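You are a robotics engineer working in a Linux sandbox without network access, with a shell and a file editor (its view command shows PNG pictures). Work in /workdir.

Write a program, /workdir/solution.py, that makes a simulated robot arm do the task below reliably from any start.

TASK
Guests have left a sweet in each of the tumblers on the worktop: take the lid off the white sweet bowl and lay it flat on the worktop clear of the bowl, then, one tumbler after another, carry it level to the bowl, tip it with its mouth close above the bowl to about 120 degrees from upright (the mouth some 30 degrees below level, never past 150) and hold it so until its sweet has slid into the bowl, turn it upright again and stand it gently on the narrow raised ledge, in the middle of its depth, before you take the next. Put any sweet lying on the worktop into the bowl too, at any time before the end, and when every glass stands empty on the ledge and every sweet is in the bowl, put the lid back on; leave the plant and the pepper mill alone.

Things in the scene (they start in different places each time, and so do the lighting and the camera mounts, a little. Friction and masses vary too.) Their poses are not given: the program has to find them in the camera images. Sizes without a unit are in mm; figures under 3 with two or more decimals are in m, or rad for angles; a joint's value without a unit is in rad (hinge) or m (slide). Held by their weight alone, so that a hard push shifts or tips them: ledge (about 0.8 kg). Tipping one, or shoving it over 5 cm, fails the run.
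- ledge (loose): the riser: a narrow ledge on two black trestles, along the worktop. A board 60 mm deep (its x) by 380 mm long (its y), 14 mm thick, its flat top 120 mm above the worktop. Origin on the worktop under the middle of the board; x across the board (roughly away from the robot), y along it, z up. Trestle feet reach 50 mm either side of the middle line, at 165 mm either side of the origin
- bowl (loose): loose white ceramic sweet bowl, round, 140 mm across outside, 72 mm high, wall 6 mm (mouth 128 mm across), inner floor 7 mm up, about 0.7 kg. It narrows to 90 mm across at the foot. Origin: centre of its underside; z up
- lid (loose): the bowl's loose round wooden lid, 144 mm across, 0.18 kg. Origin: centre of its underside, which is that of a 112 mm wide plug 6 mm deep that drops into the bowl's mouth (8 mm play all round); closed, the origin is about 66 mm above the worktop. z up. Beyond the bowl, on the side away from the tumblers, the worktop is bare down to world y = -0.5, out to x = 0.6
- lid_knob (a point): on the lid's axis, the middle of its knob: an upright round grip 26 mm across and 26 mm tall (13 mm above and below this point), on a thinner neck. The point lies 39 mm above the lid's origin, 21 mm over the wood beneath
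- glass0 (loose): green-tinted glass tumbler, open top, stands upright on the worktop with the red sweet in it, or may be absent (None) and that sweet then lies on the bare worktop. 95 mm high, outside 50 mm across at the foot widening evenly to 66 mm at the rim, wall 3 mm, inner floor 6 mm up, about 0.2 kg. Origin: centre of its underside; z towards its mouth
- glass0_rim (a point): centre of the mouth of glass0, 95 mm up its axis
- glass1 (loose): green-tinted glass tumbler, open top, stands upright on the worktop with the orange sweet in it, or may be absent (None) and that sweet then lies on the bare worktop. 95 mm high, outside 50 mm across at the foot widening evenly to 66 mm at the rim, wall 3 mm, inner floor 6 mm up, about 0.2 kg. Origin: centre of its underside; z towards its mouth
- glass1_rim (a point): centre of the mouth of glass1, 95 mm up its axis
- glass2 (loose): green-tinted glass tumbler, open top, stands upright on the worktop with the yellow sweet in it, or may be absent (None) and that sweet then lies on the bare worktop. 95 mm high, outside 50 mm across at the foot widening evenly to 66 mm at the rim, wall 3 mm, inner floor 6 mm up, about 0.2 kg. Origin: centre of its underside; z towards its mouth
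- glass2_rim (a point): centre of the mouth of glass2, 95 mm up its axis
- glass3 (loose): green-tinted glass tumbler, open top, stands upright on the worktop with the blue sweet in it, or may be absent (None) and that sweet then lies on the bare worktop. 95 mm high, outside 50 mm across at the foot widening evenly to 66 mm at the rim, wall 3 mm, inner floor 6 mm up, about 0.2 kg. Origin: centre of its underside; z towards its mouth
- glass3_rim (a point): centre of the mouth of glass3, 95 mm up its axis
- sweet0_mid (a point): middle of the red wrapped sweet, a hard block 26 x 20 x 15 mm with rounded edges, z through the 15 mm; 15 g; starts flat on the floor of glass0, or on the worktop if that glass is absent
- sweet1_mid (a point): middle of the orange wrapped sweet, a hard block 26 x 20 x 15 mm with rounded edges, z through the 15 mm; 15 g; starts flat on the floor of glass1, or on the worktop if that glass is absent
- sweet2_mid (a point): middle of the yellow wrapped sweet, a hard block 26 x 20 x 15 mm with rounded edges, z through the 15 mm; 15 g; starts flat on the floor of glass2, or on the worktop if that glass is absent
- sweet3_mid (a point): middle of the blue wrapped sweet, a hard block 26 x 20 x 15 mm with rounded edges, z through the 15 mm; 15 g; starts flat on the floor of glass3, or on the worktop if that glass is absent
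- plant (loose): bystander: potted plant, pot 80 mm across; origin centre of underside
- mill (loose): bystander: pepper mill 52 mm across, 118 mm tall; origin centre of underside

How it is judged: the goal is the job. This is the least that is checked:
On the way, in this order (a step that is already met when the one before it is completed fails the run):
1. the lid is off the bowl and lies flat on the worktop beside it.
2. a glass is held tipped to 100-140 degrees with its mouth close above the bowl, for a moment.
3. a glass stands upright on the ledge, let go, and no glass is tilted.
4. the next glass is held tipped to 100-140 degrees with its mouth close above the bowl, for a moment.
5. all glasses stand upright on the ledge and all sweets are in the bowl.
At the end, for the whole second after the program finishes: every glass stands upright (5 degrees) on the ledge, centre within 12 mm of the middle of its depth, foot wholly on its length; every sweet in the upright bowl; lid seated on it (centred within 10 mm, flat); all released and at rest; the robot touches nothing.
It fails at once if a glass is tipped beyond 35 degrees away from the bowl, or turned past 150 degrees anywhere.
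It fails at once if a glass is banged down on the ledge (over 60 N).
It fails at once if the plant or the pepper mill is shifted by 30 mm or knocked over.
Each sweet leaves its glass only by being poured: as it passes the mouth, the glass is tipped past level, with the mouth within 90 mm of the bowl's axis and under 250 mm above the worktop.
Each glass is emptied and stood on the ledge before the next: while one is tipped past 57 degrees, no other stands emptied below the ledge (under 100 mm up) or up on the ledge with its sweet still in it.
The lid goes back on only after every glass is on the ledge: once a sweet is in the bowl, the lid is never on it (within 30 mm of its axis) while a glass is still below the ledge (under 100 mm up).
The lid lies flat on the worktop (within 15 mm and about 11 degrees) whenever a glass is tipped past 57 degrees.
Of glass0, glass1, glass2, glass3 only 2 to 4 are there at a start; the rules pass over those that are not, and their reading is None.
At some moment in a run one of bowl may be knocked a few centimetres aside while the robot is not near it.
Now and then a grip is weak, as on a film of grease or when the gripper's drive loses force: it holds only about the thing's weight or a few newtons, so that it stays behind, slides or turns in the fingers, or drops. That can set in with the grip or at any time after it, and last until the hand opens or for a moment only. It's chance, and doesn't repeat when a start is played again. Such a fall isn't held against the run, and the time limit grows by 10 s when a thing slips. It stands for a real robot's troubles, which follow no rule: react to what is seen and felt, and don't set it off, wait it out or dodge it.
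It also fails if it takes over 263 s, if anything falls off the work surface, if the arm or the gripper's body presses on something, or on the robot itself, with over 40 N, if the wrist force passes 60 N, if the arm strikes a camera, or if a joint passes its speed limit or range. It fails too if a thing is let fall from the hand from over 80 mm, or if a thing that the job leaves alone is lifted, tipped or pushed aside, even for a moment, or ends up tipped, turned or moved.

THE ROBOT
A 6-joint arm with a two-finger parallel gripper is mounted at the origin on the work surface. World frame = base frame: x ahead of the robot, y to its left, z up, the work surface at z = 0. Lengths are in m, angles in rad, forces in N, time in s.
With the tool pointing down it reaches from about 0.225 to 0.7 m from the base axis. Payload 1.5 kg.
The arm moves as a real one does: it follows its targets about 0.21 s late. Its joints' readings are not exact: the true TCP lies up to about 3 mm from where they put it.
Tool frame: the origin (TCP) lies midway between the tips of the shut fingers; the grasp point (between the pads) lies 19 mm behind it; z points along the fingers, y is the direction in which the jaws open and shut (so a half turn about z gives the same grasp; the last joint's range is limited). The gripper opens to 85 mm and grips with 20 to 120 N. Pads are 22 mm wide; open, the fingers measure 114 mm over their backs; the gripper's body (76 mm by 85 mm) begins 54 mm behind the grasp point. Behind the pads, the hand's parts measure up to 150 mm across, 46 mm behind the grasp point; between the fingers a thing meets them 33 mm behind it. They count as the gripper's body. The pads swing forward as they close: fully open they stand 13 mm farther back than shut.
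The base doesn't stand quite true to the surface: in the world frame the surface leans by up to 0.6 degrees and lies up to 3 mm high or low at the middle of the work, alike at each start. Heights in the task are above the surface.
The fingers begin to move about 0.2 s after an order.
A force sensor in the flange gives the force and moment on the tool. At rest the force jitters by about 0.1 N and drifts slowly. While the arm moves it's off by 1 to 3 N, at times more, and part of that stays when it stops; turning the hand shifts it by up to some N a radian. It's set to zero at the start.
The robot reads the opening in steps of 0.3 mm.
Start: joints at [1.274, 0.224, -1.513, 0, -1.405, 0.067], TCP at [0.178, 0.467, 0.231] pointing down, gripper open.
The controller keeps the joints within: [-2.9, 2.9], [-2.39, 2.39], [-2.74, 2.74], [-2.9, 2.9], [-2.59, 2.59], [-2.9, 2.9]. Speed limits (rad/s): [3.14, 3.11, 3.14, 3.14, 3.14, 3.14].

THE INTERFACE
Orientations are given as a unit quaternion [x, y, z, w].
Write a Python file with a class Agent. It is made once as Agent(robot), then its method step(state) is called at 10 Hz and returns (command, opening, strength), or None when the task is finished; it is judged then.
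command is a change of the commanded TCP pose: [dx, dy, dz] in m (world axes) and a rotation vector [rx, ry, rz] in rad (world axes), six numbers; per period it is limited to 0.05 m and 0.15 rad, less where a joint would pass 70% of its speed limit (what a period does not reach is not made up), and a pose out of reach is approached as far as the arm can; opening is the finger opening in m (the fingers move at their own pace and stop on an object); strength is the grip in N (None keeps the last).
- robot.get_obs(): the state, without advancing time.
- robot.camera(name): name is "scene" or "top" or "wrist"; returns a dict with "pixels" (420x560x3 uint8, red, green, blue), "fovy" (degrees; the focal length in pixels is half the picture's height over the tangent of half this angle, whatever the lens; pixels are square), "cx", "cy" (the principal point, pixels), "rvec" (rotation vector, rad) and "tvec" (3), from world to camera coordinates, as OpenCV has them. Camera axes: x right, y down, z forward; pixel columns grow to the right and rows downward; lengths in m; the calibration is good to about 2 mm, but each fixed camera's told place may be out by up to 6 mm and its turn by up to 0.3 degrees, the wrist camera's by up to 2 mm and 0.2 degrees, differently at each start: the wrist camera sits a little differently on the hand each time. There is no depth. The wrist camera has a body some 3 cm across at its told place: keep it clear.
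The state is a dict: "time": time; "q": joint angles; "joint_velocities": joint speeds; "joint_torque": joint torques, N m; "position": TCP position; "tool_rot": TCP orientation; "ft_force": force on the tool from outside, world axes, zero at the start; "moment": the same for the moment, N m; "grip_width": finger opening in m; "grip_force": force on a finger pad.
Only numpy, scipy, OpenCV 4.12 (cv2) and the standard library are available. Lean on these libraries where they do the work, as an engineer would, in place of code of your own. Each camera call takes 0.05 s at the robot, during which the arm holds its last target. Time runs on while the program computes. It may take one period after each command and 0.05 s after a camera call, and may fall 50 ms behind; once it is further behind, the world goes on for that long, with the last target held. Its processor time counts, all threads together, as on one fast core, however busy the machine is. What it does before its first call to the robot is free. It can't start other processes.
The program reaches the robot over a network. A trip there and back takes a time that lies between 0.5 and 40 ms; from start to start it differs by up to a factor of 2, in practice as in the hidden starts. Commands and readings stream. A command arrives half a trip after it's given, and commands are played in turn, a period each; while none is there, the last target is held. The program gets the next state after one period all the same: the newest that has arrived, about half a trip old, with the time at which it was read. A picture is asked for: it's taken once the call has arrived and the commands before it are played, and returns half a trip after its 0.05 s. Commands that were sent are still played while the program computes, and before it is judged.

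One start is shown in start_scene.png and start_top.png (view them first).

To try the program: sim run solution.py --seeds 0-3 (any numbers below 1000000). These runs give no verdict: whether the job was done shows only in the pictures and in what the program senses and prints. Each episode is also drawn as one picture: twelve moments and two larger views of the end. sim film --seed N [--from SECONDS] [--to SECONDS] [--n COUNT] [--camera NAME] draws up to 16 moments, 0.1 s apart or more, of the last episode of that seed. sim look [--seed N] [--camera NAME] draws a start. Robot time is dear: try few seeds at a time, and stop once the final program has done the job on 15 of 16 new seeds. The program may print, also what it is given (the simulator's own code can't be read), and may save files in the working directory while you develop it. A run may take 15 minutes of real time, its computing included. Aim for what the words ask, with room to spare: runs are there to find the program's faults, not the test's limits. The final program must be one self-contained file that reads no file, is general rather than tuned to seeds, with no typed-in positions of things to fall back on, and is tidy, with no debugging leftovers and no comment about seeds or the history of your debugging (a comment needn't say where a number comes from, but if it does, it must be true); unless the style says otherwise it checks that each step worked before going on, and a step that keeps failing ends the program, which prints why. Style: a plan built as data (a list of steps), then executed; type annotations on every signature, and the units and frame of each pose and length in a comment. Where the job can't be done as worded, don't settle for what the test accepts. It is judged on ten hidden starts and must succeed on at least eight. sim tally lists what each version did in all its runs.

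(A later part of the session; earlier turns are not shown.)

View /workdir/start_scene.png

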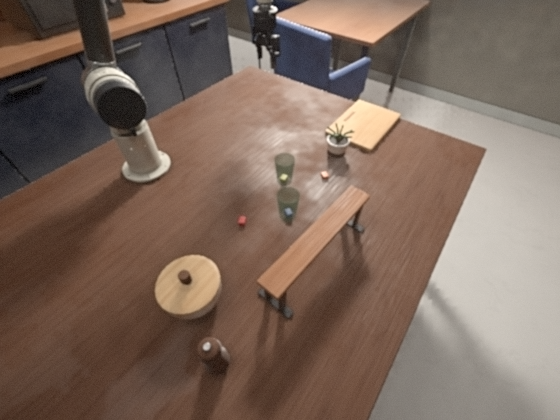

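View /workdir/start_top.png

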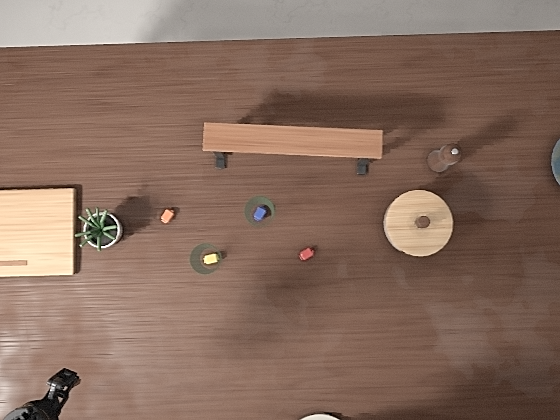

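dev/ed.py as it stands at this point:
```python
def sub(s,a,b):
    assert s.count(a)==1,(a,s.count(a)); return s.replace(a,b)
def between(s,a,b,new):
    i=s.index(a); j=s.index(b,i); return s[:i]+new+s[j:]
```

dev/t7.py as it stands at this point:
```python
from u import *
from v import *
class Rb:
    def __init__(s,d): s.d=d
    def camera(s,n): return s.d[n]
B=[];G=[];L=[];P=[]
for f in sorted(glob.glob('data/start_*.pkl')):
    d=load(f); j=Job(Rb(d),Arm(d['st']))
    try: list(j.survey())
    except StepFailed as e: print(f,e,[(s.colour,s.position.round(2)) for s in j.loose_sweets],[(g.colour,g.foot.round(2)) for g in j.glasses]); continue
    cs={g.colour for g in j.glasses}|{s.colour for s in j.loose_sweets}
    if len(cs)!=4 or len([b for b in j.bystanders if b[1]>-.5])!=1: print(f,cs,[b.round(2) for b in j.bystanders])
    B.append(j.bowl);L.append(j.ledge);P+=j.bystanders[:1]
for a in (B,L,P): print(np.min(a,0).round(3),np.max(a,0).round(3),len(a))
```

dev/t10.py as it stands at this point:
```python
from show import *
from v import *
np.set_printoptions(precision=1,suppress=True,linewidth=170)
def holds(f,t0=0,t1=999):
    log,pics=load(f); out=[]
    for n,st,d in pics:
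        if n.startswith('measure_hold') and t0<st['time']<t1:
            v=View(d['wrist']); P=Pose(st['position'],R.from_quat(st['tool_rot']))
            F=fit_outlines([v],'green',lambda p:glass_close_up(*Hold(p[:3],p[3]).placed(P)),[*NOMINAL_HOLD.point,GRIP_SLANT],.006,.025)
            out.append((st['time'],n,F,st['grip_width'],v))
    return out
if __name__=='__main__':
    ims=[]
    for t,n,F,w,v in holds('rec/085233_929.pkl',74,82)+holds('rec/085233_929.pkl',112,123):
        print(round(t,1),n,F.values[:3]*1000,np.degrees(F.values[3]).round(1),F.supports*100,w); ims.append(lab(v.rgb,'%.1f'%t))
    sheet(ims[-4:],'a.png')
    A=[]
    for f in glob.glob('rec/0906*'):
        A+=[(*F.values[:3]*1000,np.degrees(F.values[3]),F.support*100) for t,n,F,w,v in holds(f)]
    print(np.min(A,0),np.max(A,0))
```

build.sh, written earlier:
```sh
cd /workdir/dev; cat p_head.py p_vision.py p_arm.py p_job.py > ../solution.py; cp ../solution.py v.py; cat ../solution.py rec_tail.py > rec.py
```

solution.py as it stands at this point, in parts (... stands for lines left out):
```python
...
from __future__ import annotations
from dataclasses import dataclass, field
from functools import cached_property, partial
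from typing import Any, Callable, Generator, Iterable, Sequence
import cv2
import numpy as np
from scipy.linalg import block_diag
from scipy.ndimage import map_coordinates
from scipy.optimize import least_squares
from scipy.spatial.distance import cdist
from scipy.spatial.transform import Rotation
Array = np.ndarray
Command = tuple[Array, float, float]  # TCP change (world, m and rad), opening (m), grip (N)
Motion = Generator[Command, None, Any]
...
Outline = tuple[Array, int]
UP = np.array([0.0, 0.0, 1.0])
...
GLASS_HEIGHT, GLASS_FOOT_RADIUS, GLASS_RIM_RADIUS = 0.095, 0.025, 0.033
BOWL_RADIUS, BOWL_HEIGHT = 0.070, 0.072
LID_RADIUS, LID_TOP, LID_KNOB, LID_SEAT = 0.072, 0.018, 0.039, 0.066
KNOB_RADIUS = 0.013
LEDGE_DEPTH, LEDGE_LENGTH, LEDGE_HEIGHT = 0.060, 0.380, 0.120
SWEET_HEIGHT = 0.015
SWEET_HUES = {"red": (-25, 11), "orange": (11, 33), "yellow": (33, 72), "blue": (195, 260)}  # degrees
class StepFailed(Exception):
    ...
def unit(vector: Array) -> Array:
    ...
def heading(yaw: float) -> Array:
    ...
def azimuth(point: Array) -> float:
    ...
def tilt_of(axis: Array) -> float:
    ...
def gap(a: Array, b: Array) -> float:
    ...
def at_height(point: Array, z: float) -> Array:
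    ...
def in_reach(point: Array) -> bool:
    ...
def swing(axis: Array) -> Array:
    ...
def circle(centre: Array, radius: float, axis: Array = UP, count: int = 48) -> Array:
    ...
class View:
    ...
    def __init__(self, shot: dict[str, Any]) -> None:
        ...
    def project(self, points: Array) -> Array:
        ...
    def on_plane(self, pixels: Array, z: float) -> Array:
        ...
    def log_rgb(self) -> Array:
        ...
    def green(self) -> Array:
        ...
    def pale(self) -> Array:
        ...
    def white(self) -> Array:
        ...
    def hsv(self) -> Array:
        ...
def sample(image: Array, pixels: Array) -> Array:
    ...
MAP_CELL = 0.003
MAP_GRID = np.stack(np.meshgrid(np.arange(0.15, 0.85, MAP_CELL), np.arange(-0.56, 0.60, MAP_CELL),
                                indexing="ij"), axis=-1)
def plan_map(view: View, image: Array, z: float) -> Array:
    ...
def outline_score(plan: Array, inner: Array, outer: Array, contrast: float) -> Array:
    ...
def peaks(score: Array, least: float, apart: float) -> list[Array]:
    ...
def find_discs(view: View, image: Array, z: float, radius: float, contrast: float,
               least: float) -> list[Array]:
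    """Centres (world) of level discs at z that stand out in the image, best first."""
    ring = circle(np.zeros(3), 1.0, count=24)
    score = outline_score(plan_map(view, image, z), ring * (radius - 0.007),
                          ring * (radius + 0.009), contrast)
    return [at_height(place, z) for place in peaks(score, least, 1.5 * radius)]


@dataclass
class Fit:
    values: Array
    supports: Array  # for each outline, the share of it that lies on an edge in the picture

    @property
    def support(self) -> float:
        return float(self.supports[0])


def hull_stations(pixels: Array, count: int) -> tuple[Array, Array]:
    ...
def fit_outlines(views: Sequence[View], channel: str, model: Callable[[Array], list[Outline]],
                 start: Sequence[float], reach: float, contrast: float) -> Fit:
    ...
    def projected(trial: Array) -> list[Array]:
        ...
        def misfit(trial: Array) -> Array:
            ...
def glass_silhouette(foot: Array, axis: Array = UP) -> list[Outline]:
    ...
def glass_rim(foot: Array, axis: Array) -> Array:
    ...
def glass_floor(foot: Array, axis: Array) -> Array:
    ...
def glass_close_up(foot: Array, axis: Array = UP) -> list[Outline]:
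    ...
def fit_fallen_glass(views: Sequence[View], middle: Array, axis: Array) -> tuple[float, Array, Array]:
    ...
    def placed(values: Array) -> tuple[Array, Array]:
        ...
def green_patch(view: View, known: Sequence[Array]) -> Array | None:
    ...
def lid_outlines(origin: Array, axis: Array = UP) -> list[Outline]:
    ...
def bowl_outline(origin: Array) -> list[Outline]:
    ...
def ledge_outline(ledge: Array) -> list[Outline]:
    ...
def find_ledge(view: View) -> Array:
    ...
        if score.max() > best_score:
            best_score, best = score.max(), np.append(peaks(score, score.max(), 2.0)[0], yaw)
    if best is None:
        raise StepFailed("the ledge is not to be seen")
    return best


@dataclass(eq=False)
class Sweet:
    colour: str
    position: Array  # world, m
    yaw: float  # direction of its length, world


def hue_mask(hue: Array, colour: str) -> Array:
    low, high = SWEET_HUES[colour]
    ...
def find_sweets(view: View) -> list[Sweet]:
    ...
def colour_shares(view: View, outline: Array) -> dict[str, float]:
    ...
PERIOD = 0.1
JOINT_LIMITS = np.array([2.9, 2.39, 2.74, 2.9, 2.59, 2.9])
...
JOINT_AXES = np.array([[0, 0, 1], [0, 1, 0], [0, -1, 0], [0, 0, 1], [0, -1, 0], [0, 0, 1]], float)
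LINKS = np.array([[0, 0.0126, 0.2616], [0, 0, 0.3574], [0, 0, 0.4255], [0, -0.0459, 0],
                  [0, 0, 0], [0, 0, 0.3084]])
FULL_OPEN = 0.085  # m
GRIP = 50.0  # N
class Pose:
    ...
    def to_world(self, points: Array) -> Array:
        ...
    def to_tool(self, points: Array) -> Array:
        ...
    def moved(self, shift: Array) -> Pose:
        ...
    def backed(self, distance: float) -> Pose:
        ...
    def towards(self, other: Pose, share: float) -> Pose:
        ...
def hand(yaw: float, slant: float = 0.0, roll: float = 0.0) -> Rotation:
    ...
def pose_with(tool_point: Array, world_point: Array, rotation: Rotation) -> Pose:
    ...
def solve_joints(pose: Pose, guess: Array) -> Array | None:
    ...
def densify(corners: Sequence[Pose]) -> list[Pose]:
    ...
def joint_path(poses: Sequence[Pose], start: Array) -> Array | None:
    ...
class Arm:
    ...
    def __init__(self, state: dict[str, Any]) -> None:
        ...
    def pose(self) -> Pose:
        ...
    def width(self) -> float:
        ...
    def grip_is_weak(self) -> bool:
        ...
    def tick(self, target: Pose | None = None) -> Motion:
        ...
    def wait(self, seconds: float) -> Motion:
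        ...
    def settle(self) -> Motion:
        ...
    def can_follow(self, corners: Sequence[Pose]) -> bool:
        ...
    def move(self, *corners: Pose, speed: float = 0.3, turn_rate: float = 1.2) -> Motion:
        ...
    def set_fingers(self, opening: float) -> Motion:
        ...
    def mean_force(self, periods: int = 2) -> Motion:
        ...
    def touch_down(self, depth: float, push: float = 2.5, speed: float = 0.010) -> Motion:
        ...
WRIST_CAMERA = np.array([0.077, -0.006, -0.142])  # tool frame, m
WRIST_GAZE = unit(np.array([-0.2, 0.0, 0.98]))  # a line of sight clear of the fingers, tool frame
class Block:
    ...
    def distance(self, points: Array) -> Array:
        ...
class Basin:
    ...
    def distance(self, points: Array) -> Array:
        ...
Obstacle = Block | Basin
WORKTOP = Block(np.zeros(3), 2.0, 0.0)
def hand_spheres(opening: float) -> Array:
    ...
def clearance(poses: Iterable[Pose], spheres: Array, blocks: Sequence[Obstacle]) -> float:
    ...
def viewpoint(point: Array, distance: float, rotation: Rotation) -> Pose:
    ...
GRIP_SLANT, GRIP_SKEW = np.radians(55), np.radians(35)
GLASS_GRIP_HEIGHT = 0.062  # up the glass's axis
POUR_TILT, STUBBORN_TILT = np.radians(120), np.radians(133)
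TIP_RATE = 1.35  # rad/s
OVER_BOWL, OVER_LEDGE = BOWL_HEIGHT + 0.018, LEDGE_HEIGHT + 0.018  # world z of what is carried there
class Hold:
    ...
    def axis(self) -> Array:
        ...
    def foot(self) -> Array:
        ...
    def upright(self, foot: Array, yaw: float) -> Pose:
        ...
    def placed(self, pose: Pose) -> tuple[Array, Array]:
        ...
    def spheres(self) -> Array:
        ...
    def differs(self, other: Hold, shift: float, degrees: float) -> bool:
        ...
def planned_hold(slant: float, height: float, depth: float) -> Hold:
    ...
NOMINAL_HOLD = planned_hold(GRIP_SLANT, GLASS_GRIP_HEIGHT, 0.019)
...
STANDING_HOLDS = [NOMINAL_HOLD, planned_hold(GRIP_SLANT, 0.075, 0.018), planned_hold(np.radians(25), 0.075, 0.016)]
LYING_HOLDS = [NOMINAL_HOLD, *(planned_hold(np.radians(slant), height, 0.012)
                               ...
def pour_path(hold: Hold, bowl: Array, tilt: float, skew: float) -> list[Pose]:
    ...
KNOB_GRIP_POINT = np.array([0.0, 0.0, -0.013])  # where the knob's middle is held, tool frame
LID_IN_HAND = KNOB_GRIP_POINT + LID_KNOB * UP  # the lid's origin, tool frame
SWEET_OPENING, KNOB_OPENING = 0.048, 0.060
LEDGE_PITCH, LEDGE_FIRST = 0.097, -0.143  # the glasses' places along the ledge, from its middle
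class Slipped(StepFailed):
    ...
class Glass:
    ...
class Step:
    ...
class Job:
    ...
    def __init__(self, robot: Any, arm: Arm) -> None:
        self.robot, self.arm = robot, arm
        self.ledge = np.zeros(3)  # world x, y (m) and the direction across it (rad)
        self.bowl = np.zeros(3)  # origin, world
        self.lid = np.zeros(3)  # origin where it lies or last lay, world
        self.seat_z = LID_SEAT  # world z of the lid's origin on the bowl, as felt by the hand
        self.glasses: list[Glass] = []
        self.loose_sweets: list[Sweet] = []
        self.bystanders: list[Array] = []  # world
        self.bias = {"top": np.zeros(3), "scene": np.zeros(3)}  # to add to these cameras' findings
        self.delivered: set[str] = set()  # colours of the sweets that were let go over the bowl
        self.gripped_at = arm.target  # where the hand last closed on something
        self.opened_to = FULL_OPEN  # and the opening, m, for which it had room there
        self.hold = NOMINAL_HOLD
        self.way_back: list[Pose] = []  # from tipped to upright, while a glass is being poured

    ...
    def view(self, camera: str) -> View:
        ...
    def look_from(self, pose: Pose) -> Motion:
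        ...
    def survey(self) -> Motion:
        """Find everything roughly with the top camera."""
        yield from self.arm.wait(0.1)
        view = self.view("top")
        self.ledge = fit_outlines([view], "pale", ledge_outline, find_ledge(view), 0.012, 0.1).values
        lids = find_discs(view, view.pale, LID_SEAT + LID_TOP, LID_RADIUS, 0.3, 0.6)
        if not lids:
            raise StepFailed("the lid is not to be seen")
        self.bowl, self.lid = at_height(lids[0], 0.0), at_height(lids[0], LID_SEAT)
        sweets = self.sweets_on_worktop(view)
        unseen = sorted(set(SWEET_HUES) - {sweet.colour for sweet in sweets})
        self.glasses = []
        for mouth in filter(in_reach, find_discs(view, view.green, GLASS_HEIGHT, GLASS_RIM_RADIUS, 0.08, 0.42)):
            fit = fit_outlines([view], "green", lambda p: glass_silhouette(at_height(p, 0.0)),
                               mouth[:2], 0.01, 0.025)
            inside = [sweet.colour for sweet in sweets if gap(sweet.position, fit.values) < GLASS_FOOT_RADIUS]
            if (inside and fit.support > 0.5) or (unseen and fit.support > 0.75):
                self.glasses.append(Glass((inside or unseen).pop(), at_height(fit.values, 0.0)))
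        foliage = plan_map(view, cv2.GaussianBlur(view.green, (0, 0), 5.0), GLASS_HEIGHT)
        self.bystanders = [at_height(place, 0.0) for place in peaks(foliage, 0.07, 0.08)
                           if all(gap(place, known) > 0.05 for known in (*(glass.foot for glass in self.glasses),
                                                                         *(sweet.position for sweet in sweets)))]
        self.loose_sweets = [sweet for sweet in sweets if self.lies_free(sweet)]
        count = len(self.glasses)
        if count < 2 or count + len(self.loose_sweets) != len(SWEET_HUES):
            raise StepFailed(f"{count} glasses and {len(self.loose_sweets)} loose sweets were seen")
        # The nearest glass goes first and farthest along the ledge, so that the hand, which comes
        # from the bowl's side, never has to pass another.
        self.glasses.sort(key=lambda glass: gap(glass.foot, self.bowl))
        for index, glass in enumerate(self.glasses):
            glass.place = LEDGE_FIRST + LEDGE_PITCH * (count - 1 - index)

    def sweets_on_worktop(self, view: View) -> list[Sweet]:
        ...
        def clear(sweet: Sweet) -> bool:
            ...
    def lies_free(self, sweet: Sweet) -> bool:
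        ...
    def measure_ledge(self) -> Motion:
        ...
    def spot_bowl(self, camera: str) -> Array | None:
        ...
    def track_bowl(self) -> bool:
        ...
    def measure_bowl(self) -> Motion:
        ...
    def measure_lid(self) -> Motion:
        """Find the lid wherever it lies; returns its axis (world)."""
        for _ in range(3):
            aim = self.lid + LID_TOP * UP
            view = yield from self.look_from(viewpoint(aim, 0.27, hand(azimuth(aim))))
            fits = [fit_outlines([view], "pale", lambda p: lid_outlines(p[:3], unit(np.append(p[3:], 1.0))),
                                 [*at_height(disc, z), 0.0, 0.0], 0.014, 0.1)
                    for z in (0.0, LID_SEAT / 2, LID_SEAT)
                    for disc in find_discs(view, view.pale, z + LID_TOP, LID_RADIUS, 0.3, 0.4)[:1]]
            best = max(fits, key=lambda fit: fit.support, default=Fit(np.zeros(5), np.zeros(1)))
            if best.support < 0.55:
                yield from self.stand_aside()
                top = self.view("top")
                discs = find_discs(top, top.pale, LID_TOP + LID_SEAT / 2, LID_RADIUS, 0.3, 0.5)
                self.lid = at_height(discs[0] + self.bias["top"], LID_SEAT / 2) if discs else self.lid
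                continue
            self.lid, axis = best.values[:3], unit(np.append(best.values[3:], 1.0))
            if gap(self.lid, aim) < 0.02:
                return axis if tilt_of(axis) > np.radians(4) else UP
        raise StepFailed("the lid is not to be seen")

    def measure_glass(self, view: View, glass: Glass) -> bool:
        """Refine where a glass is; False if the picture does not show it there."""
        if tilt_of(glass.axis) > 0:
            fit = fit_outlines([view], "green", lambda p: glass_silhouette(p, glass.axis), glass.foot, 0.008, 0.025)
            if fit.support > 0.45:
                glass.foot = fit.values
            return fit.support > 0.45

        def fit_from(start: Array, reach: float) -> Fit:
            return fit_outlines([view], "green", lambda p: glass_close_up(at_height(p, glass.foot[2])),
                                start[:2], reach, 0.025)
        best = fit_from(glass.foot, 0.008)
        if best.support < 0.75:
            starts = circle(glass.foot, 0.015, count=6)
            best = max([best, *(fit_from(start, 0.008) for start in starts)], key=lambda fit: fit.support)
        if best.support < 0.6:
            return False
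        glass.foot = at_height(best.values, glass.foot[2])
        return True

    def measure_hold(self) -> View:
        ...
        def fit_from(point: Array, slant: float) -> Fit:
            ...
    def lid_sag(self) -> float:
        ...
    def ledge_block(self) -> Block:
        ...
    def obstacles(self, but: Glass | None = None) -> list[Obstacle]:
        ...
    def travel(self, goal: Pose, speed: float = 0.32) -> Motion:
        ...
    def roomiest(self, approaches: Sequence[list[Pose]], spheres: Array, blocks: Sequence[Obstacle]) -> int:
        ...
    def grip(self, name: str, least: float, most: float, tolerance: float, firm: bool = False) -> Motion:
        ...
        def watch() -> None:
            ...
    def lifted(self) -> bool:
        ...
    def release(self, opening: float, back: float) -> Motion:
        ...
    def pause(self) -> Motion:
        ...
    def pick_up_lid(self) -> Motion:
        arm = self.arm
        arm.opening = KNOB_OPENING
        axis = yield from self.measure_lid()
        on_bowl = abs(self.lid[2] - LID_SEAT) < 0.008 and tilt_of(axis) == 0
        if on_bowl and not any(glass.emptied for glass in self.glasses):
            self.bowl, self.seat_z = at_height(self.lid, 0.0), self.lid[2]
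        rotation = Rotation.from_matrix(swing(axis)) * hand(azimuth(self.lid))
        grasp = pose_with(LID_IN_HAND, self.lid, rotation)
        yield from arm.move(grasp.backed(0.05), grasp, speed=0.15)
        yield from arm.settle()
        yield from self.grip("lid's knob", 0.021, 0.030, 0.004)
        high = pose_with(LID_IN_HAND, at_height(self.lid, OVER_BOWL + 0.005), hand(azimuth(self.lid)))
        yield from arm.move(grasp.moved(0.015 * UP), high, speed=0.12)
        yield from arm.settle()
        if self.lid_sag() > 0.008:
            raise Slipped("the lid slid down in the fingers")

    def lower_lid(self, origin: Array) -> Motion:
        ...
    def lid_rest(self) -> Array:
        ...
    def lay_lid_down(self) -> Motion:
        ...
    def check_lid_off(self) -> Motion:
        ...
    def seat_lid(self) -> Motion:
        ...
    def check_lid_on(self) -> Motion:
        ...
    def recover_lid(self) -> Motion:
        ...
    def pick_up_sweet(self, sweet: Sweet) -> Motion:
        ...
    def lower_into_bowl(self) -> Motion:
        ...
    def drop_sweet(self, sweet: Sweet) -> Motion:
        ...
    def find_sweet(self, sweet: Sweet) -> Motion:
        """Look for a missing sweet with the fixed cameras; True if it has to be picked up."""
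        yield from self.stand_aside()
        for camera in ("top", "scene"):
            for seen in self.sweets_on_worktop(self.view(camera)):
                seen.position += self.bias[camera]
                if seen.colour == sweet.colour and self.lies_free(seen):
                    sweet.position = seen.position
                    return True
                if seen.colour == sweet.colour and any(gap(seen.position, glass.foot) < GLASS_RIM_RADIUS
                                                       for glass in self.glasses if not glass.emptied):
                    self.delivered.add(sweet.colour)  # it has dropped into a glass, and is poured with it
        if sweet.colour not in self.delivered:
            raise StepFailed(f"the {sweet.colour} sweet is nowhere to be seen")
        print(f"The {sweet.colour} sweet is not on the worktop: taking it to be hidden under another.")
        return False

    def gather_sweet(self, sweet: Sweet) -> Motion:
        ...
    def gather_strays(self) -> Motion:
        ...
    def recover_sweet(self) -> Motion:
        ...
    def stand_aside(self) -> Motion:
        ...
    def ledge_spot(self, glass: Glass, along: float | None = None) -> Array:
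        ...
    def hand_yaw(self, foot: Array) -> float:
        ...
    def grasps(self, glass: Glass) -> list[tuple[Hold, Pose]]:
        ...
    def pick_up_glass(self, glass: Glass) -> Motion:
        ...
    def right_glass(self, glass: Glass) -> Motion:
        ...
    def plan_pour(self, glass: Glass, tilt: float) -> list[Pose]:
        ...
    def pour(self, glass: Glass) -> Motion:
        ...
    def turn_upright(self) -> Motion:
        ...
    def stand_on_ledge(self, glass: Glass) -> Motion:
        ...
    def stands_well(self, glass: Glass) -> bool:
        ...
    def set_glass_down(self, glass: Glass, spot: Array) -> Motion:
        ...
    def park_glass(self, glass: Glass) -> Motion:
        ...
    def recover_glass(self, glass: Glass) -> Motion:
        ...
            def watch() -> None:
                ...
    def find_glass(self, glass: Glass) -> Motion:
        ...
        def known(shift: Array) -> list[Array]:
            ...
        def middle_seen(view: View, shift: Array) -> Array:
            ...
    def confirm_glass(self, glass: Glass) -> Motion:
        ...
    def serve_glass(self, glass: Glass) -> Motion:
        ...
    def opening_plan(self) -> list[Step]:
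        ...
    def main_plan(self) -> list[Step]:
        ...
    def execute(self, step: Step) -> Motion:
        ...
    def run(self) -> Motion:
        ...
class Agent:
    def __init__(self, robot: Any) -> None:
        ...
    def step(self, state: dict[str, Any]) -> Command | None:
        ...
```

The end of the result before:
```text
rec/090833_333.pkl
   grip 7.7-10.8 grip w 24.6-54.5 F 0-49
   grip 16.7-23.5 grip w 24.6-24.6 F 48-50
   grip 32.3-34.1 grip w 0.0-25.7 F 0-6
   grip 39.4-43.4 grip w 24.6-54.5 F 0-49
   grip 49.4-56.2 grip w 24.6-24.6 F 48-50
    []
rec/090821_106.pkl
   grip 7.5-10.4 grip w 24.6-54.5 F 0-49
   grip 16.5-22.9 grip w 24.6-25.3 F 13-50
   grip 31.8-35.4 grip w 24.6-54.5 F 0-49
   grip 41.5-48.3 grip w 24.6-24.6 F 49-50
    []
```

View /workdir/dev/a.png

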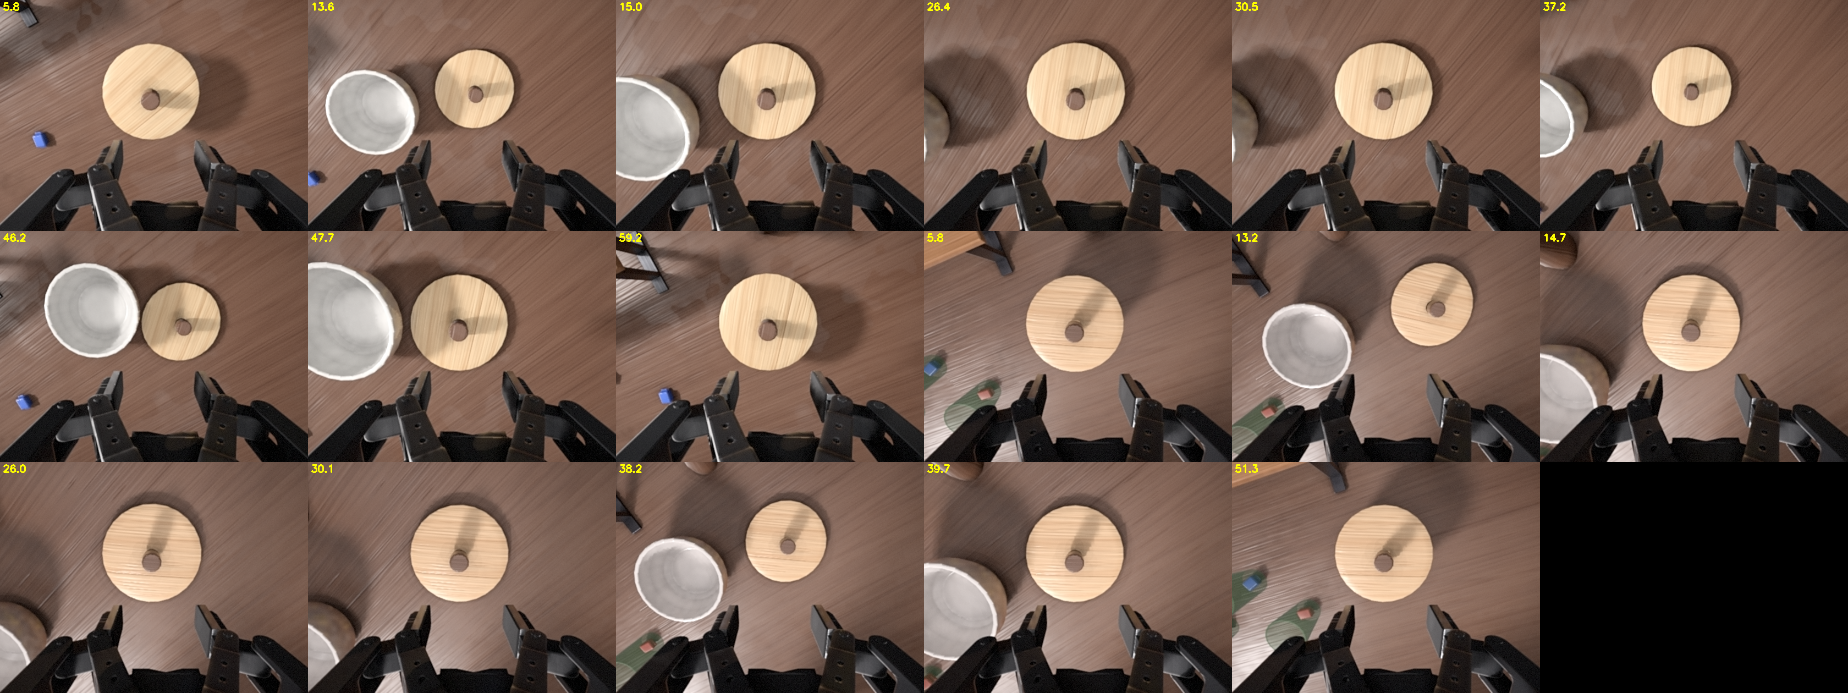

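```bash
cd /workdir/dev; python3 - <<'E'
from ed import *
s=open('p_vision.py').read()
s=sub(s,'''@dataclass
class Fit:
    values: Array
''','''def find_lid(view: View, z: float, least: float) -> Array | None:
    """Rough origin (world) of the lid if it lies at about z; its colour tells it from the bowl."""
    for disc in find_discs(view, view.pale, z + LID_TOP, LID_RADIUS, 0.3, least):
        saturation = sample(view.hsv[..., 1], view.project(circle(disc, 0.7 * LID_RADIUS)))
        if np.mean(saturation > 0.15) > 0.6:
            return at_height(disc, z)
    return None


@dataclass
class Fit:
    values: Array  # the model's parameters
''')
open('p_vision.py','w').write(s)
s=open('p_job.py').read()
s=between(s,"        lids = find_discs(view","        sweets = self.sweets_on",'''        lid = find_lid(view, LID_SEAT, 0.6)
        if lid is None:
            raise StepFailed("the lid is not to be seen")
        self.bowl, self.lid = at_height(lid, 0.0), lid
''')
s=between(s,'''            fits = [fit_outlines([view], "pale", lambda p: lid_outlines(p[:3]''',"                continue\n",'''            guesses = [find_lid(view, z, 0.4) for z in (0.0, LID_SEAT / 2, LID_SEAT)]
            fits = [fit_outlines([view], "pale", lambda p: lid_outlines(p[:3], unit(np.append(p[3:], 1.0))),
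                                 [*guess, 0.0, 0.0], 0.014, 0.1) for guess in guesses if guess is not None]
            best = max(fits, key=lambda fit: fit.supports.mean(), default=None)
            if best is None or best.support < 0.55:
                yield from self.stand_aside()
                seen = find_lid(self.view("top"), LID_SEAT / 2, 0.5)
                self.lid = self.lid if seen is None else seen + self.bias["top"]
''')
s=sub(s,"self.seat_z = LID_SEAT  # world z of the lid's origin on the bowl, as felt by the hand","self.seat_z: float | None = None  # world z of the lid's origin as first seen on the bowl")
s=between(s,"        on_bowl = abs(","            self.bowl, self.seat_z =","        if self.seat_z is None:\n")
s=sub(s,'''        print(f"The {sweet.colour} sweet is not on the worktop: taking it to be hidden under another.")''','''        print(f"The {sweet.colour} sweet is not on the worktop: it must be under another or in a glass.")''')
s=sub(s,'''        def fit_from(start: Array, reach: float) -> Fit:''','''        def fit_from(start: Array) -> Fit:''')
s=sub(s,"start[:2], reach, 0.025)","start[:2], 0.008, 0.025)")
s=sub(s,"fit_from(glass.foot, 0.008)","fit_from(glass.foot)")
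s=sub(s,"*(fit_from(start, 0.008) for start in starts)","*map(fit_from, starts)")
open('p_job.py','w').write(s)
E
. ./build.sh; python3 t7.py; sed -n '/def lid_rest/,$p' ../solution.py
```

```text
[ 0.429 -0.248  0.   ] [ 0.501 -0.155  0.   ] 56
[ 0.653  0.028 -0.118] [0.691 0.099 0.122] 56
[0.492 0.451 0.   ] [0.522 0.49  0.   ] 56
    def lid_rest(self) -> Array:
        """A place (world) on the bare worktop beyond the bowl, 90 mm clear of it."""
        apart = BOWL_RADIUS + LID_RADIUS + 0.09
        y = max(self.bowl[1] - 0.95 * apart, -0.5 + LID_RADIUS + 0.01)
        return np.array([self.bowl[0] - np.sqrt(apart ** 2 - (self.bowl[1] - y) ** 2), y, 0.0])

    def lay_lid_down(self) -> Motion:
        rest = self.lid_rest()
        yield from self.lower_lid(rest)
        self.lid = rest
        yield from self.release(KNOB_OPENING, 0.06)

    def check_lid_off(self) -> Motion:
        axis = yield from self.measure_lid()
        if tilt_of(axis) > 0 or self.lid[2] > 0.012 or gap(self.lid, self.bowl) < BOWL_RADIUS + LID_RADIUS + 0.03:
            raise StepFailed("the lid does not lie flat and clear of the bowl")

    def seat_lid(self) -> Motion:
        self.track_bowl()
        z = yield from self.lower_lid(at_height(self.bowl, self.seat_z))
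        if z > self.seat_z + 0.0035:
            raise StepFailed(f"the lid stops {(z - self.seat_z) * 1000:.0f} mm above its seat")
        self.lid = at_height(self.bowl, self.seat_z)
        yield from self.release(KNOB_OPENING, 0.06)

    def check_lid_on(self) -> Motion:
        axis = yield from self.measure_lid()
        if tilt_of(axis) > 0 or abs(self.lid[2] - self.seat_z) > 0.004:
            raise StepFailed("the lid is not seated")

    def recover_lid(self) -> Motion:
        """Lay the lid down if it is still in the hand, and open the hand for a new grip."""
        arm = self.arm
        arm.watch = None
        yield from arm.settle()
        if arm.opening > 0:
            return
        origin = arm.pose.to_world(LID_IN_HAND)
        if self.lifted() and 0.02 < arm.width < 0.03:
            origin -= self.lid_sag() * UP
            if gap(origin, self.lid) > 0.03:
                yield from arm.move(arm.target.moved(UP * max(OVER_BOWL - origin[2], 0.0)), speed=0.12)
                yield from self.lay_lid_down()
                return
            if origin[2] > self.lid[2] + 0.005:
                yield from self.lower_lid(self.lid)
        else:
            self.lid = at_height(origin, min(origin[2], LID_SEAT))
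        yield from self.release(KNOB_OPENING, 0.06)

    # ---- loose sweets

    def pick_up_sweet(self, sweet: Sweet) -> Motion:
        arm = self.arm
        arm.opening = SWEET_OPENING
        view = yield from self.look_from(viewpoint(sweet.position, 0.29, hand(azimuth(sweet.position))))
        seen = min(find_sweets(view), key=lambda each: gap(each.position, sweet.position), default=None)
        if seen is None or gap(seen.position, sweet.position) > 0.03:
            raise StepFailed("the sweet is not where it was seen")
        sweet.position = seen.position
        # Jaws across its width if there is room, else along its length; the least turn first.
        turn = (seen.yaw - azimuth(seen.position) + np.pi / 2) % np.pi - np.pi / 2
        turns = turn - np.sign(turn) * np.pi / 2 * np.array([0, 1, -1, 2])
        rotations = [hand(azimuth(seen.position) + each) for each in turns]
        approaches = [[Pose(at_height(seen.position, z), rotation) for z in (0.14, 0.010)] for rotation in rotations]
        above, low = approaches[self.roomiest(approaches, hand_spheres(SWEET_OPENING), self.obstacles())]
        yield from self.travel(above)
        yield from arm.move(low.moved(0.012 * UP), speed=0.18)
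        yield from arm.move(low, speed=0.04)
        yield from arm.settle()
        if not (yield from arm.touch_down(0.026, speed=0.007)) or arm.pose.position[2] > 0.008:
            raise StepFailed("the fingers do not reach the worktop beside the sweet")
        # Lift right off, as the joints stick, and come back leaving room for the pads' forward swing.
        grasp = Pose(at_height(low.position, arm.pose.position[2] + 0.006), low.rotation)
        yield from arm.move(grasp.moved(0.012 * UP))
        yield from arm.move(grasp)
        yield from arm.settle()
        yield from self.grip("sweet", 0.011, 0.036, 0.009)
        yield from arm.move(above, speed=0.18)

    def lower_into_bowl(self) -> Motion:
        """Bring the sweet in the hand low into the bowl, beside the one before it."""
        rotation = hand(azimuth(self.bowl))
        aside = rotation.apply([0.013 * (-1) ** len(self.delivered), 0.0, 0.0])
        self.track_bowl()
        for _ in range(2):
            yield from self.travel(Pose(at_height(self.bowl + aside, 0.12), rotation), speed=0.25)
            if not self.track_bowl():
                break
        yield from self.arm.move(Pose(at_height(self.bowl + aside, 0.045), rotation), speed=0.15)
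        yield from self.arm.settle()

    def drop_sweet(self, sweet: Sweet) -> Motion:
        yield from self.lower_into_bowl()
        yield from self.release(self.arm.width + 0.014, 0.09)
        self.delivered.add(sweet.colour)
        if sweet.colour not in (yield from self.measure_bowl()):
            raise StepFailed("the sweet is not to be seen in the bowl")

    def find_sweet(self, sweet: Sweet) -> Motion:
        """Look for a missing sweet with the fixed cameras; True if it has to be picked up."""
        yield from self.stand_aside()
        for camera in ("top", "scene"):
            for seen in self.sweets_on_worktop(self.view(camera)):
                seen.position += self.bias[camera]
                if seen.colour == sweet.colour and self.lies_free(seen):
                    sweet.position = seen.position
                    return True
                if seen.colour == sweet.colour and any(gap(seen.position, glass.foot) < GLASS_RIM_RADIUS
                                                       for glass in self.glasses if not glass.emptied):
                    self.delivered.add(sweet.colour)  # it has dropped into a glass, and is poured with it
        if sweet.colour not in self.delivered:
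            raise StepFailed(f"the {sweet.colour} sweet is nowhere to be seen")
        print(f"The {sweet.colour} sweet is not on the worktop: it must be under another or in a glass.")
        return False

    def gather_sweet(self, sweet: Sweet) -> Motion:
        """Put the sweet into the bowl; after a first try, it has to be looked for anew."""
        if sweet in self.loose_sweets:
            self.loose_sweets.remove(sweet)
        elif sweet.colour in (yield from self.measure_bowl()) or not (yield from self.find_sweet(sweet)):
            return
        yield from self.pick_up_sweet(sweet)
        yield from self.drop_sweet(sweet)

    def gather_strays(self) -> Motion:
        """See that all the sweets are in the bowl, and fetch any that is not."""
        for colour in sorted(set(SWEET_HUES) - (yield from self.measure_bowl())):
            yield from self.gather_sweet(Sweet(colour, np.zeros(3), 0.0))

    def recover_sweet(self) -> Motion:
        """Open the hand low down, so that nothing falls far, and rise."""
        arm = self.arm
        arm.watch = None
        yield from arm.settle()
        if arm.opening == 0 and arm.width > 0.008 and self.lifted():
            yield from self.lower_into_bowl()
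        yield from self.release(SWEET_OPENING, max(0.14 - arm.target.position[2], 0.001))

    def stand_aside(self) -> Motion:
        """Draw the arm back so that both fixed cameras see the worktop."""
        yield from self.travel(Pose(np.array([0.10, 0.36, 0.25]), hand(1.2)))

    # ---- the glasses

    def ledge_spot(self, glass: Glass, along: float | None = None) -> Array:
        """A point (world) on the middle line of the ledge's top: by default the glass's place."""
        along = glass.place if along is None else along
        return at_height(self.ledge, LEDGE_HEIGHT) + along * heading(self.ledge[2] + np.pi / 2)

    def hand_yaw(self, foot: Array) -> float:
        """The hand's direction for a glass here; on the ledge, well clear of the next glass."""
        yaw = azimuth(foot) + GRIP_SKEW
        return max(yaw, self.ledge[2] + np.radians(42)) if foot[2] > LEDGE_HEIGHT / 2 else yaw

    def grasps(self, glass: Glass) -> list[tuple[Hold, Pose]]:
        """Ways to grip the glass, the preferred first; the later ones serve after a fall."""
        if tilt_of(glass.axis) == 0:
            holds = STANDING_HOLDS
            rotations = [hand(self.hand_yaw(glass.foot) + turn) for turn in np.radians([0, 12, -10, 24, -18, 40, 60])]
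        else:
            holds = LYING_HOLDS
            rotations = [Rotation.from_matrix(swing(glass.axis)) * hand(azimuth(glass.axis) + turn)
                         for turn in np.radians([0, 15, -15, 30, -30, 45, -45])]
        return [(hold, pose_with(hold.foot, glass.foot, rotation * Rotation.from_euler("y", hold.slant)))
                for hold in holds for rotation in rotations]

    def pick_up_glass(self, glass: Glass) -> Motion:
        arm = self.arm
        self.track_bowl()
        arm.opening = FULL_OPEN if gap(glass.foot, self.bowl) > BOWL_RADIUS else 0.074
        grasps = self.grasps(glass)
        self.hold, grasp = grasps[self.roomiest([[pose.backed(0.08), pose] for _, pose in grasps],
                                                hand_spheres(arm.opening), [WORKTOP, *self.obstacles(glass)])]
        if not self.measure_glass((yield from self.look_from(grasp.backed(0.08))), glass):
            raise StepFailed("the glass is not where it was seen")
        grasp = pose_with(self.hold.point, glass.foot + GLASS_GRIP_HEIGHT * glass.axis, grasp.rotation)
        yield from arm.move(grasp.backed(0.06), grasp, speed=0.12)
        yield from arm.settle()
        yield from self.grip("glass", 0.053, 0.067, 0.0016, firm=True)
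        gripped = self.hold
        lowest = glass_silhouette(glass.foot, glass.axis)[0][0][:, 2].min()
        yield from arm.move(grasp.moved(UP * max(OVER_BOWL - lowest, 0.018)), speed=0.12)
        yield from arm.settle()
        self.measure_hold()
        if tilt_of(glass.axis) > 0:
            yield from self.right_glass(glass)
        elif self.hold.differs(gripped, 0.009, 9):
            raise Slipped("the glass moved in the fingers as it was lifted")

    def right_glass(self, glass: Glass) -> Motion:
        """Turn a fallen glass upright in the air, by way of fingers-down."""
        high = at_height(self.arm.target.position, 0.19)
        middle = at_height(high, 0.0) * np.clip(np.hypot(*high[:2]), 0.42, 0.58) / np.hypot(*high[:2])
        yield from self.arm.move(Pose(high, self.arm.target.rotation),
                                 Pose(at_height(middle, 0.19), hand(azimuth(middle), np.radians(15))),
                                 self.hold.upright(at_height(middle, 0.12), self.hand_yaw(middle)), speed=0.15)
        yield from self.arm.settle()
        glass.foot, glass.axis = middle, UP

    def plan_pour(self, glass: Glass, tilt: float) -> list[Pose]:
        """A pouring path that swings clear of the ledge and the other glasses."""
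        paths = [pour_path(self.hold, self.bowl, tilt, GRIP_SKEW + turn) for turn in np.radians([0, 15, 30])]
        return paths[self.roomiest(paths, self.hold.spheres(), self.obstacles(glass))]

    def pour(self, glass: Glass) -> Motion:
        arm = self.arm
        if glass.emptied:
            return
        lifted = self.hold
        self.track_bowl()
        for _ in range(2):
            yield from arm.move(self.plan_pour(glass, POUR_TILT)[0], speed=0.2)
            yield from arm.settle()
            if not self.track_bowl():
                break
        self.measure_hold()
        if self.hold.differs(lifted, 0.004, 5):
            raise Slipped("the glass moved in the fingers on the way to the bowl")
        for tilt in (POUR_TILT, STUBBORN_TILT, STUBBORN_TILT):
            path = self.plan_pour(glass, tilt)
            self.way_back = path[::-1]
            yield from arm.move(*path, turn_rate=TIP_RATE)
            yield from arm.wait(1.0)
            for _ in range(5):
                rim = glass_rim(*self.hold.placed(arm.pose))
                if colour_shares(self.view("wrist"), rim)[glass.colour] < 0.02:
                    break
                yield from arm.wait(0.4)
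            yield from self.turn_upright()
            # Seen against the white bowl, a sweet would cover a third of the glass's floor.
            view = self.measure_hold()
            if self.hold.differs(lifted, 0.008, 10):
                raise Slipped("the glass moved in the fingers as it was tipped")
            if max(colour_shares(view, glass_floor(*self.hold.placed(arm.pose))).values()) < 0.19:
                glass.emptied = True
                self.delivered.add(glass.colour)
                return
        raise StepFailed("the sweet does not leave the glass")

    def turn_upright(self) -> Motion:
        """Go back along the pouring path and rise to the height for the ledge."""
        arm = self.arm
        nearest = int(np.argmin([(pose.rotation * arm.target.rotation.inv()).magnitude()
                                 for pose in self.way_back]))
        yield from arm.move(*self.way_back[nearest:], self.way_back[-1].moved(UP * (OVER_LEDGE - OVER_BOWL)),
                            turn_rate=TIP_RATE)
        self.way_back = []
        yield from arm.settle()

    def stand_on_ledge(self, glass: Glass) -> Motion:
        """Carry the glass to the ledge's near end and just above the board to its place."""
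        arm = self.arm
        spot = self.ledge_spot(glass)
        here = self.hold.placed(arm.target)[0]
        spots = [spot] if self.ledge_block().distance(here[None])[0] < 0.03 else \
            [self.ledge_spot(glass, LEDGE_FIRST), spot]
        if here[2] < OVER_LEDGE - 0.004:
            yield from arm.move(arm.target.moved(UP * (OVER_LEDGE - here[2])), speed=0.12)
        yield from arm.move(*[self.hold.upright(at_height(each, OVER_LEDGE), self.hand_yaw(each))
                              for each in spots], speed=0.2)
        yield from self.set_glass_down(glass, spot)
        if not self.measure_glass(self.view("wrist"), glass):
            raise StepFailed("the glass does not stand on the ledge")
        if not self.stands_well(glass):
            raise StepFailed(f"the glass stands {gap(glass.foot, spot) * 1000:.0f} mm from its place")

    def stands_well(self, glass: Glass) -> bool:
        miss = glass.foot - self.ledge_spot(glass)
        return bool(abs(miss @ heading(self.ledge[2])) < 0.007 and np.linalg.norm(miss) < 0.014
                    and tilt_of(glass.axis) == 0)

    def set_glass_down(self, glass: Glass, spot: Array) -> Motion:
        """Stand the glass, which hangs above the spot (world), on it and draw the hand back."""
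        arm = self.arm
        yaw = azimuth(arm.target.rotation.apply([0.0, 1.0, 0.0])) + np.pi / 2
        yield from arm.settle()
        for _ in range(3):
            before = self.hold
            self.measure_hold()
            yield from arm.move(self.hold.upright(spot + 0.009 * UP, yaw), speed=0.1)
            yield from arm.settle()
            if not self.hold.differs(before, 0.002, 2):
                break
        arm.watch = None
        touched = yield from arm.touch_down(0.019)
        glass.foot, glass.axis = at_height(spot, self.hold.placed(arm.pose)[0][2] if touched else spot[2]), UP
        yield from self.release(FULL_OPEN, 0.085)
        yield from arm.settle()

    def park_glass(self, glass: Glass) -> Motion:
        """Stand the glass on the nearest free place, to get a new grip on it."""
        arm = self.arm
        self.measure_hold()
        here = self.hold.placed(arm.pose)[0]
        along = (here - self.ledge_spot(glass, 0.0)) @ heading(self.ledge[2] + np.pi / 2)
        spots = [self.ledge_spot(glass, np.clip(along, LEDGE_FIRST, glass.place))]
        if not (glass.emptied and gap(here, spots[0]) < 0.1):
            blocks = self.obstacles(glass)
            spots = [at_height(here, 0.0), *(spot for radius in np.arange(0.04, 0.25, 0.035)
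                                             for spot in circle(at_height(here, 0.0), radius, count=12))]
            spots = [spot for spot in spots if 0.38 < np.hypot(*spot[:2]) < 0.66
                     and spot[0] < self.ledge[0] - 0.1 and self.bowl[1] < spot[1]
                     and gap(spot, self.bowl) > BOWL_RADIUS + 0.08
                     and min(block.distance(spot[None] + 0.01 * UP)[0] for block in blocks) > 0.055]
            approaches = [[self.hold.upright(at_height(spot, z), self.hand_yaw(spot)) for z in (here[2], 0.0)]
                          for spot in spots]
            spots = [spots[self.roomiest(approaches, self.hold.spheres(), blocks)]]
        spot = spots[0]
        if gap(here, spot) > 0.005:
            z = max(here[2], spot[2] + 0.018, OVER_BOWL if gap(here, self.bowl) < 0.1 else 0.0)
            yaw = azimuth(arm.target.rotation.apply([0.0, 1.0, 0.0])) + np.pi / 2
            yield from arm.move(self.hold.upright(at_height(here, z), yaw),
                                self.hold.upright(at_height(spot, z), self.hand_yaw(spot)), speed=0.2)
        if here[2] > spot[2] + 0.04:
            yield from arm.move(self.hold.upright(spot + 0.03 * UP, self.hand_yaw(spot)), speed=0.15)
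        yield from self.set_glass_down(glass, spot)

    def recover_glass(self, glass: Glass) -> Motion:
        """Stand the glass down for a new grip if it is still in the hand; else find it."""
        arm = self.arm
        arm.watch = None
        if arm.opening == 0 and arm.width > 0.05 and self.lifted():
            least = arm.width - 0.008

            def watch() -> None:
                if arm.width < least:
                    raise Slipped("the glass has left the fingers")
            arm.watch = watch
            try:
                yield from self.turn_upright() if self.way_back else arm.settle()
                yield from self.park_glass(glass)
                return
            except Slipped as failure:
                print(f"{arm.state['time']:5.1f} s  {failure}")
                arm.watch = None
                yield from arm.settle()
                if arm.width > 0.05:
                    raise
        self.way_back = []
        if arm.opening == 0 and not self.lifted():
            yield from self.release(self.opened_to, 0.08)
            return
        if arm.opening == 0:
            yield from self.release(self.opened_to, 0.03)
            yield from arm.move(arm.target.moved(0.06 * UP), speed=0.15)
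        yield from self.find_glass(glass)

    def find_glass(self, glass: Glass) -> Motion:
        """Find a glass that may have fallen: roughly from above, then with the wrist camera."""
        yield from self.stand_aside()
        self.track_bowl()
        others = [(other.foot, 0.045, 0.1) for other in self.glasses if other is not glass]
        others += [(place, 0.075, 0.13) for place in self.bystanders]

        def known(shift: Array) -> list[Array]:
            return [np.vstack([circle(foot - shift + z * UP, radius) for z in (0.0, height)])
                    for foot, radius, height in others]

        def middle_seen(view: View, shift: Array) -> Array:
            pixel = green_patch(view, known(shift))
            if pixel is None:
                raise StepFailed("the glass is nowhere to be seen")
            high = view.on_plane(pixel, LEDGE_HEIGHT + GLASS_HEIGHT / 2) + shift
            on_ledge = self.ledge_block().distance(at_height(high, 0.0)[None])[0] < 0
            return high if on_ledge else view.on_plane(pixel, 0.042) + shift

        middle = middle_seen(self.view("top"), self.bias["top"])
        views = []
        for slant in np.radians([0, 40] if np.hypot(*middle[:2]) < 0.6 else [22, 55]):
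            rotation = hand(azimuth(middle) + GRIP_SKEW, slant)
            views.append((yield from self.look_from(viewpoint(middle, 0.3, rotation))))
        middle = middle_seen(views[0], np.zeros(3))
        floor = LEDGE_HEIGHT if middle[2] > LEDGE_HEIGHT else 0.007 if gap(middle, self.bowl) < BOWL_RADIUS else 0.0
        standing = fit_outlines(views, "green", lambda p: glass_silhouette(at_height(p, floor)),
                                middle[:2], 0.018, 0.025)
        support, foot, axis = standing.support, at_height(standing.values, floor), UP
        if support < 0.75:
            axes = [np.sin(tilt) * heading(yaw) + np.cos(tilt) * UP for tilt in np.radians([30, 75, 115])
                    for yaw in np.radians(np.arange(0, 360, 45))]
            fallen = max((fit_fallen_glass(views, middle, axis) for axis in axes), key=lambda found: found[0])
            if fallen[0] > support + 0.1:
                support, foot, axis = fallen
        if support < 0.45:
            raise StepFailed("the glass's shape is not to be made out")
        glass.foot, glass.axis = foot, axis
        glass.emptied &= gap(middle, self.bowl) > BOWL_RADIUS

    def confirm_glass(self, glass: Glass) -> Motion:
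        """See from above that the glass still stands in its place, and put it back if not."""
        view, seen = self.view("top"), glass.foot - self.bias["top"]
        fit = fit_outlines([view], "green", lambda p: glass_silhouette(at_height(p, seen[2])), seen[:2], 0.01, 0.02)
        if self.stands_well(glass) and (fit.support < 0.5 or gap(fit.values, seen) > 0.008):
            yield from self.find_glass(glass)
        yield from self.serve_glass(glass)

    def serve_glass(self, glass: Glass) -> Motion:
        if glass.emptied and self.stands_well(glass):
            return
        yield from self.pick_up_glass(glass)
        if self.hold.differs(NOMINAL_HOLD, 0.018, 12):
            yield from self.park_glass(glass)
            yield from self.pick_up_glass(glass)
        yield from self.pour(glass)
        yield from self.stand_on_ledge(glass)

    # ---- the plan

    def opening_plan(self) -> list[Step]:
        return [Step("survey the worktop", [self.survey], self.pause),
                Step("measure the ledge", [self.measure_ledge], self.pause)]

    def main_plan(self) -> list[Step]:
        return [
            Step("take the lid off", [self.pick_up_lid, self.lay_lid_down, self.check_lid_off], self.recover_lid),
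            Step("measure the bowl", [self.measure_bowl], self.pause),
            *(Step(f"put the loose {sweet.colour} sweet in the bowl", [partial(self.gather_sweet, sweet)],
                   self.recover_sweet) for sweet in self.loose_sweets),
            *(Step(f"empty the glass with the {glass.colour} sweet and stand it on the ledge",
                   [partial(self.serve_glass, glass)], partial(self.recover_glass, glass))
              for glass in self.glasses),
            Step("see that every sweet is in the bowl", [self.gather_strays], self.recover_sweet),
            *(Step(f"see that glass {number} still stands on the ledge", [partial(self.confirm_glass, glass)],
                   partial(self.recover_glass, glass)) for number, glass in enumerate(self.glasses, 1)),
            Step("put the lid back on", [self.pick_up_lid, self.seat_lid, self.check_lid_on], self.recover_lid),
        ]

    def execute(self, step: Step) -> Motion:
        """Do a step, recovering and trying again when it fails; False if it keeps failing."""
        for attempt in range(step.tries):
            try:
                if attempt:
                    yield from step.recover()
                for action in step.actions:
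                    yield from action()
                print(f"{self.arm.state['time']:5.1f} s  done: {step.name}")
                return True
            except StepFailed as failure:
                print(f"{self.arm.state['time']:5.1f} s  failed: {step.name}: {failure}")
        print(f"Giving up: could not {step.name} in {step.tries} tries.")
        return False

    def run(self) -> Motion:
        for make_plan in (self.opening_plan, self.main_plan):
            for step in make_plan():
                if not (yield from self.execute(step)):
                    return


class Agent:
    def __init__(self, robot: Any) -> None:
        self.arm = Arm(robot.get_obs())
        self.job = Job(robot, self.arm)
        self.commands = self.job.run()

    def step(self, state: dict[str, Any]) -> Command | None:
        self.arm.state = state
        return next(self.commands, None)
```

```bash
cd /workdir/dev; cat > t11.py <<'E'
from t10 import *
pre={};post=[]
for f in glob.glob('rec/0906*')+glob.glob('rec/0901*'):
    log,pics=load(f); k=0
    for n,st,d in pics:
        if n=='measure_hold<pour' and st['position'][2]<.17 or n in('measure_hold<pour','measure_hold<turn_upright'):
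            v=View(d['wrist']); P=Pose(st['position'],R.from_quat(st['tool_rot']))
            F=fit_outlines([v],'green',lambda p:glass_close_up(*Hold(p[:3],p[3]).placed(P)),[*NOMINAL_HOLD.point,GRIP_SLANT],.006,.025)
            sh=colour_shares(v,glass_floor(*Hold(F.values[:3],F.values[3]).placed(P))); c=max(sh,key=sh.get)
            if st['position'][2]<.17: pre.setdefault(c,[]).append(round(sh[c],2))
            else: post.append(round(sh[c],2))
        if n.startswith('pour<'): k+=1
    print(f,k)
print(pre,post)
E
python3 t11.py
```

```text
rec/090627_399.pkl 4
rec/090648_665.pkl 4
rec/090618_577.pkl 3
rec/090618_634.pkl 3
rec/090140_489.pkl 2
rec/090129_528.pkl 2
{'yellow': [0.39, 0.41, 0.39, 0.4, 0.39], 'orange': [0.35, 0.37, 0.38, 0.36], 'red': [0.28, 0.23, 0.34, 0.27], 'blue': [0.33, 0.38, 0.3, 0.27, 0.16, 0.35]} [0.16, 0.13, 0.14, 0.16, 0.0, 0.09, 0.1, 0.1, 0.07, 0.07, 0.04, 0.09, 0.1, 0.12, 0.04, 0.09, 0.08, 0.13]
```

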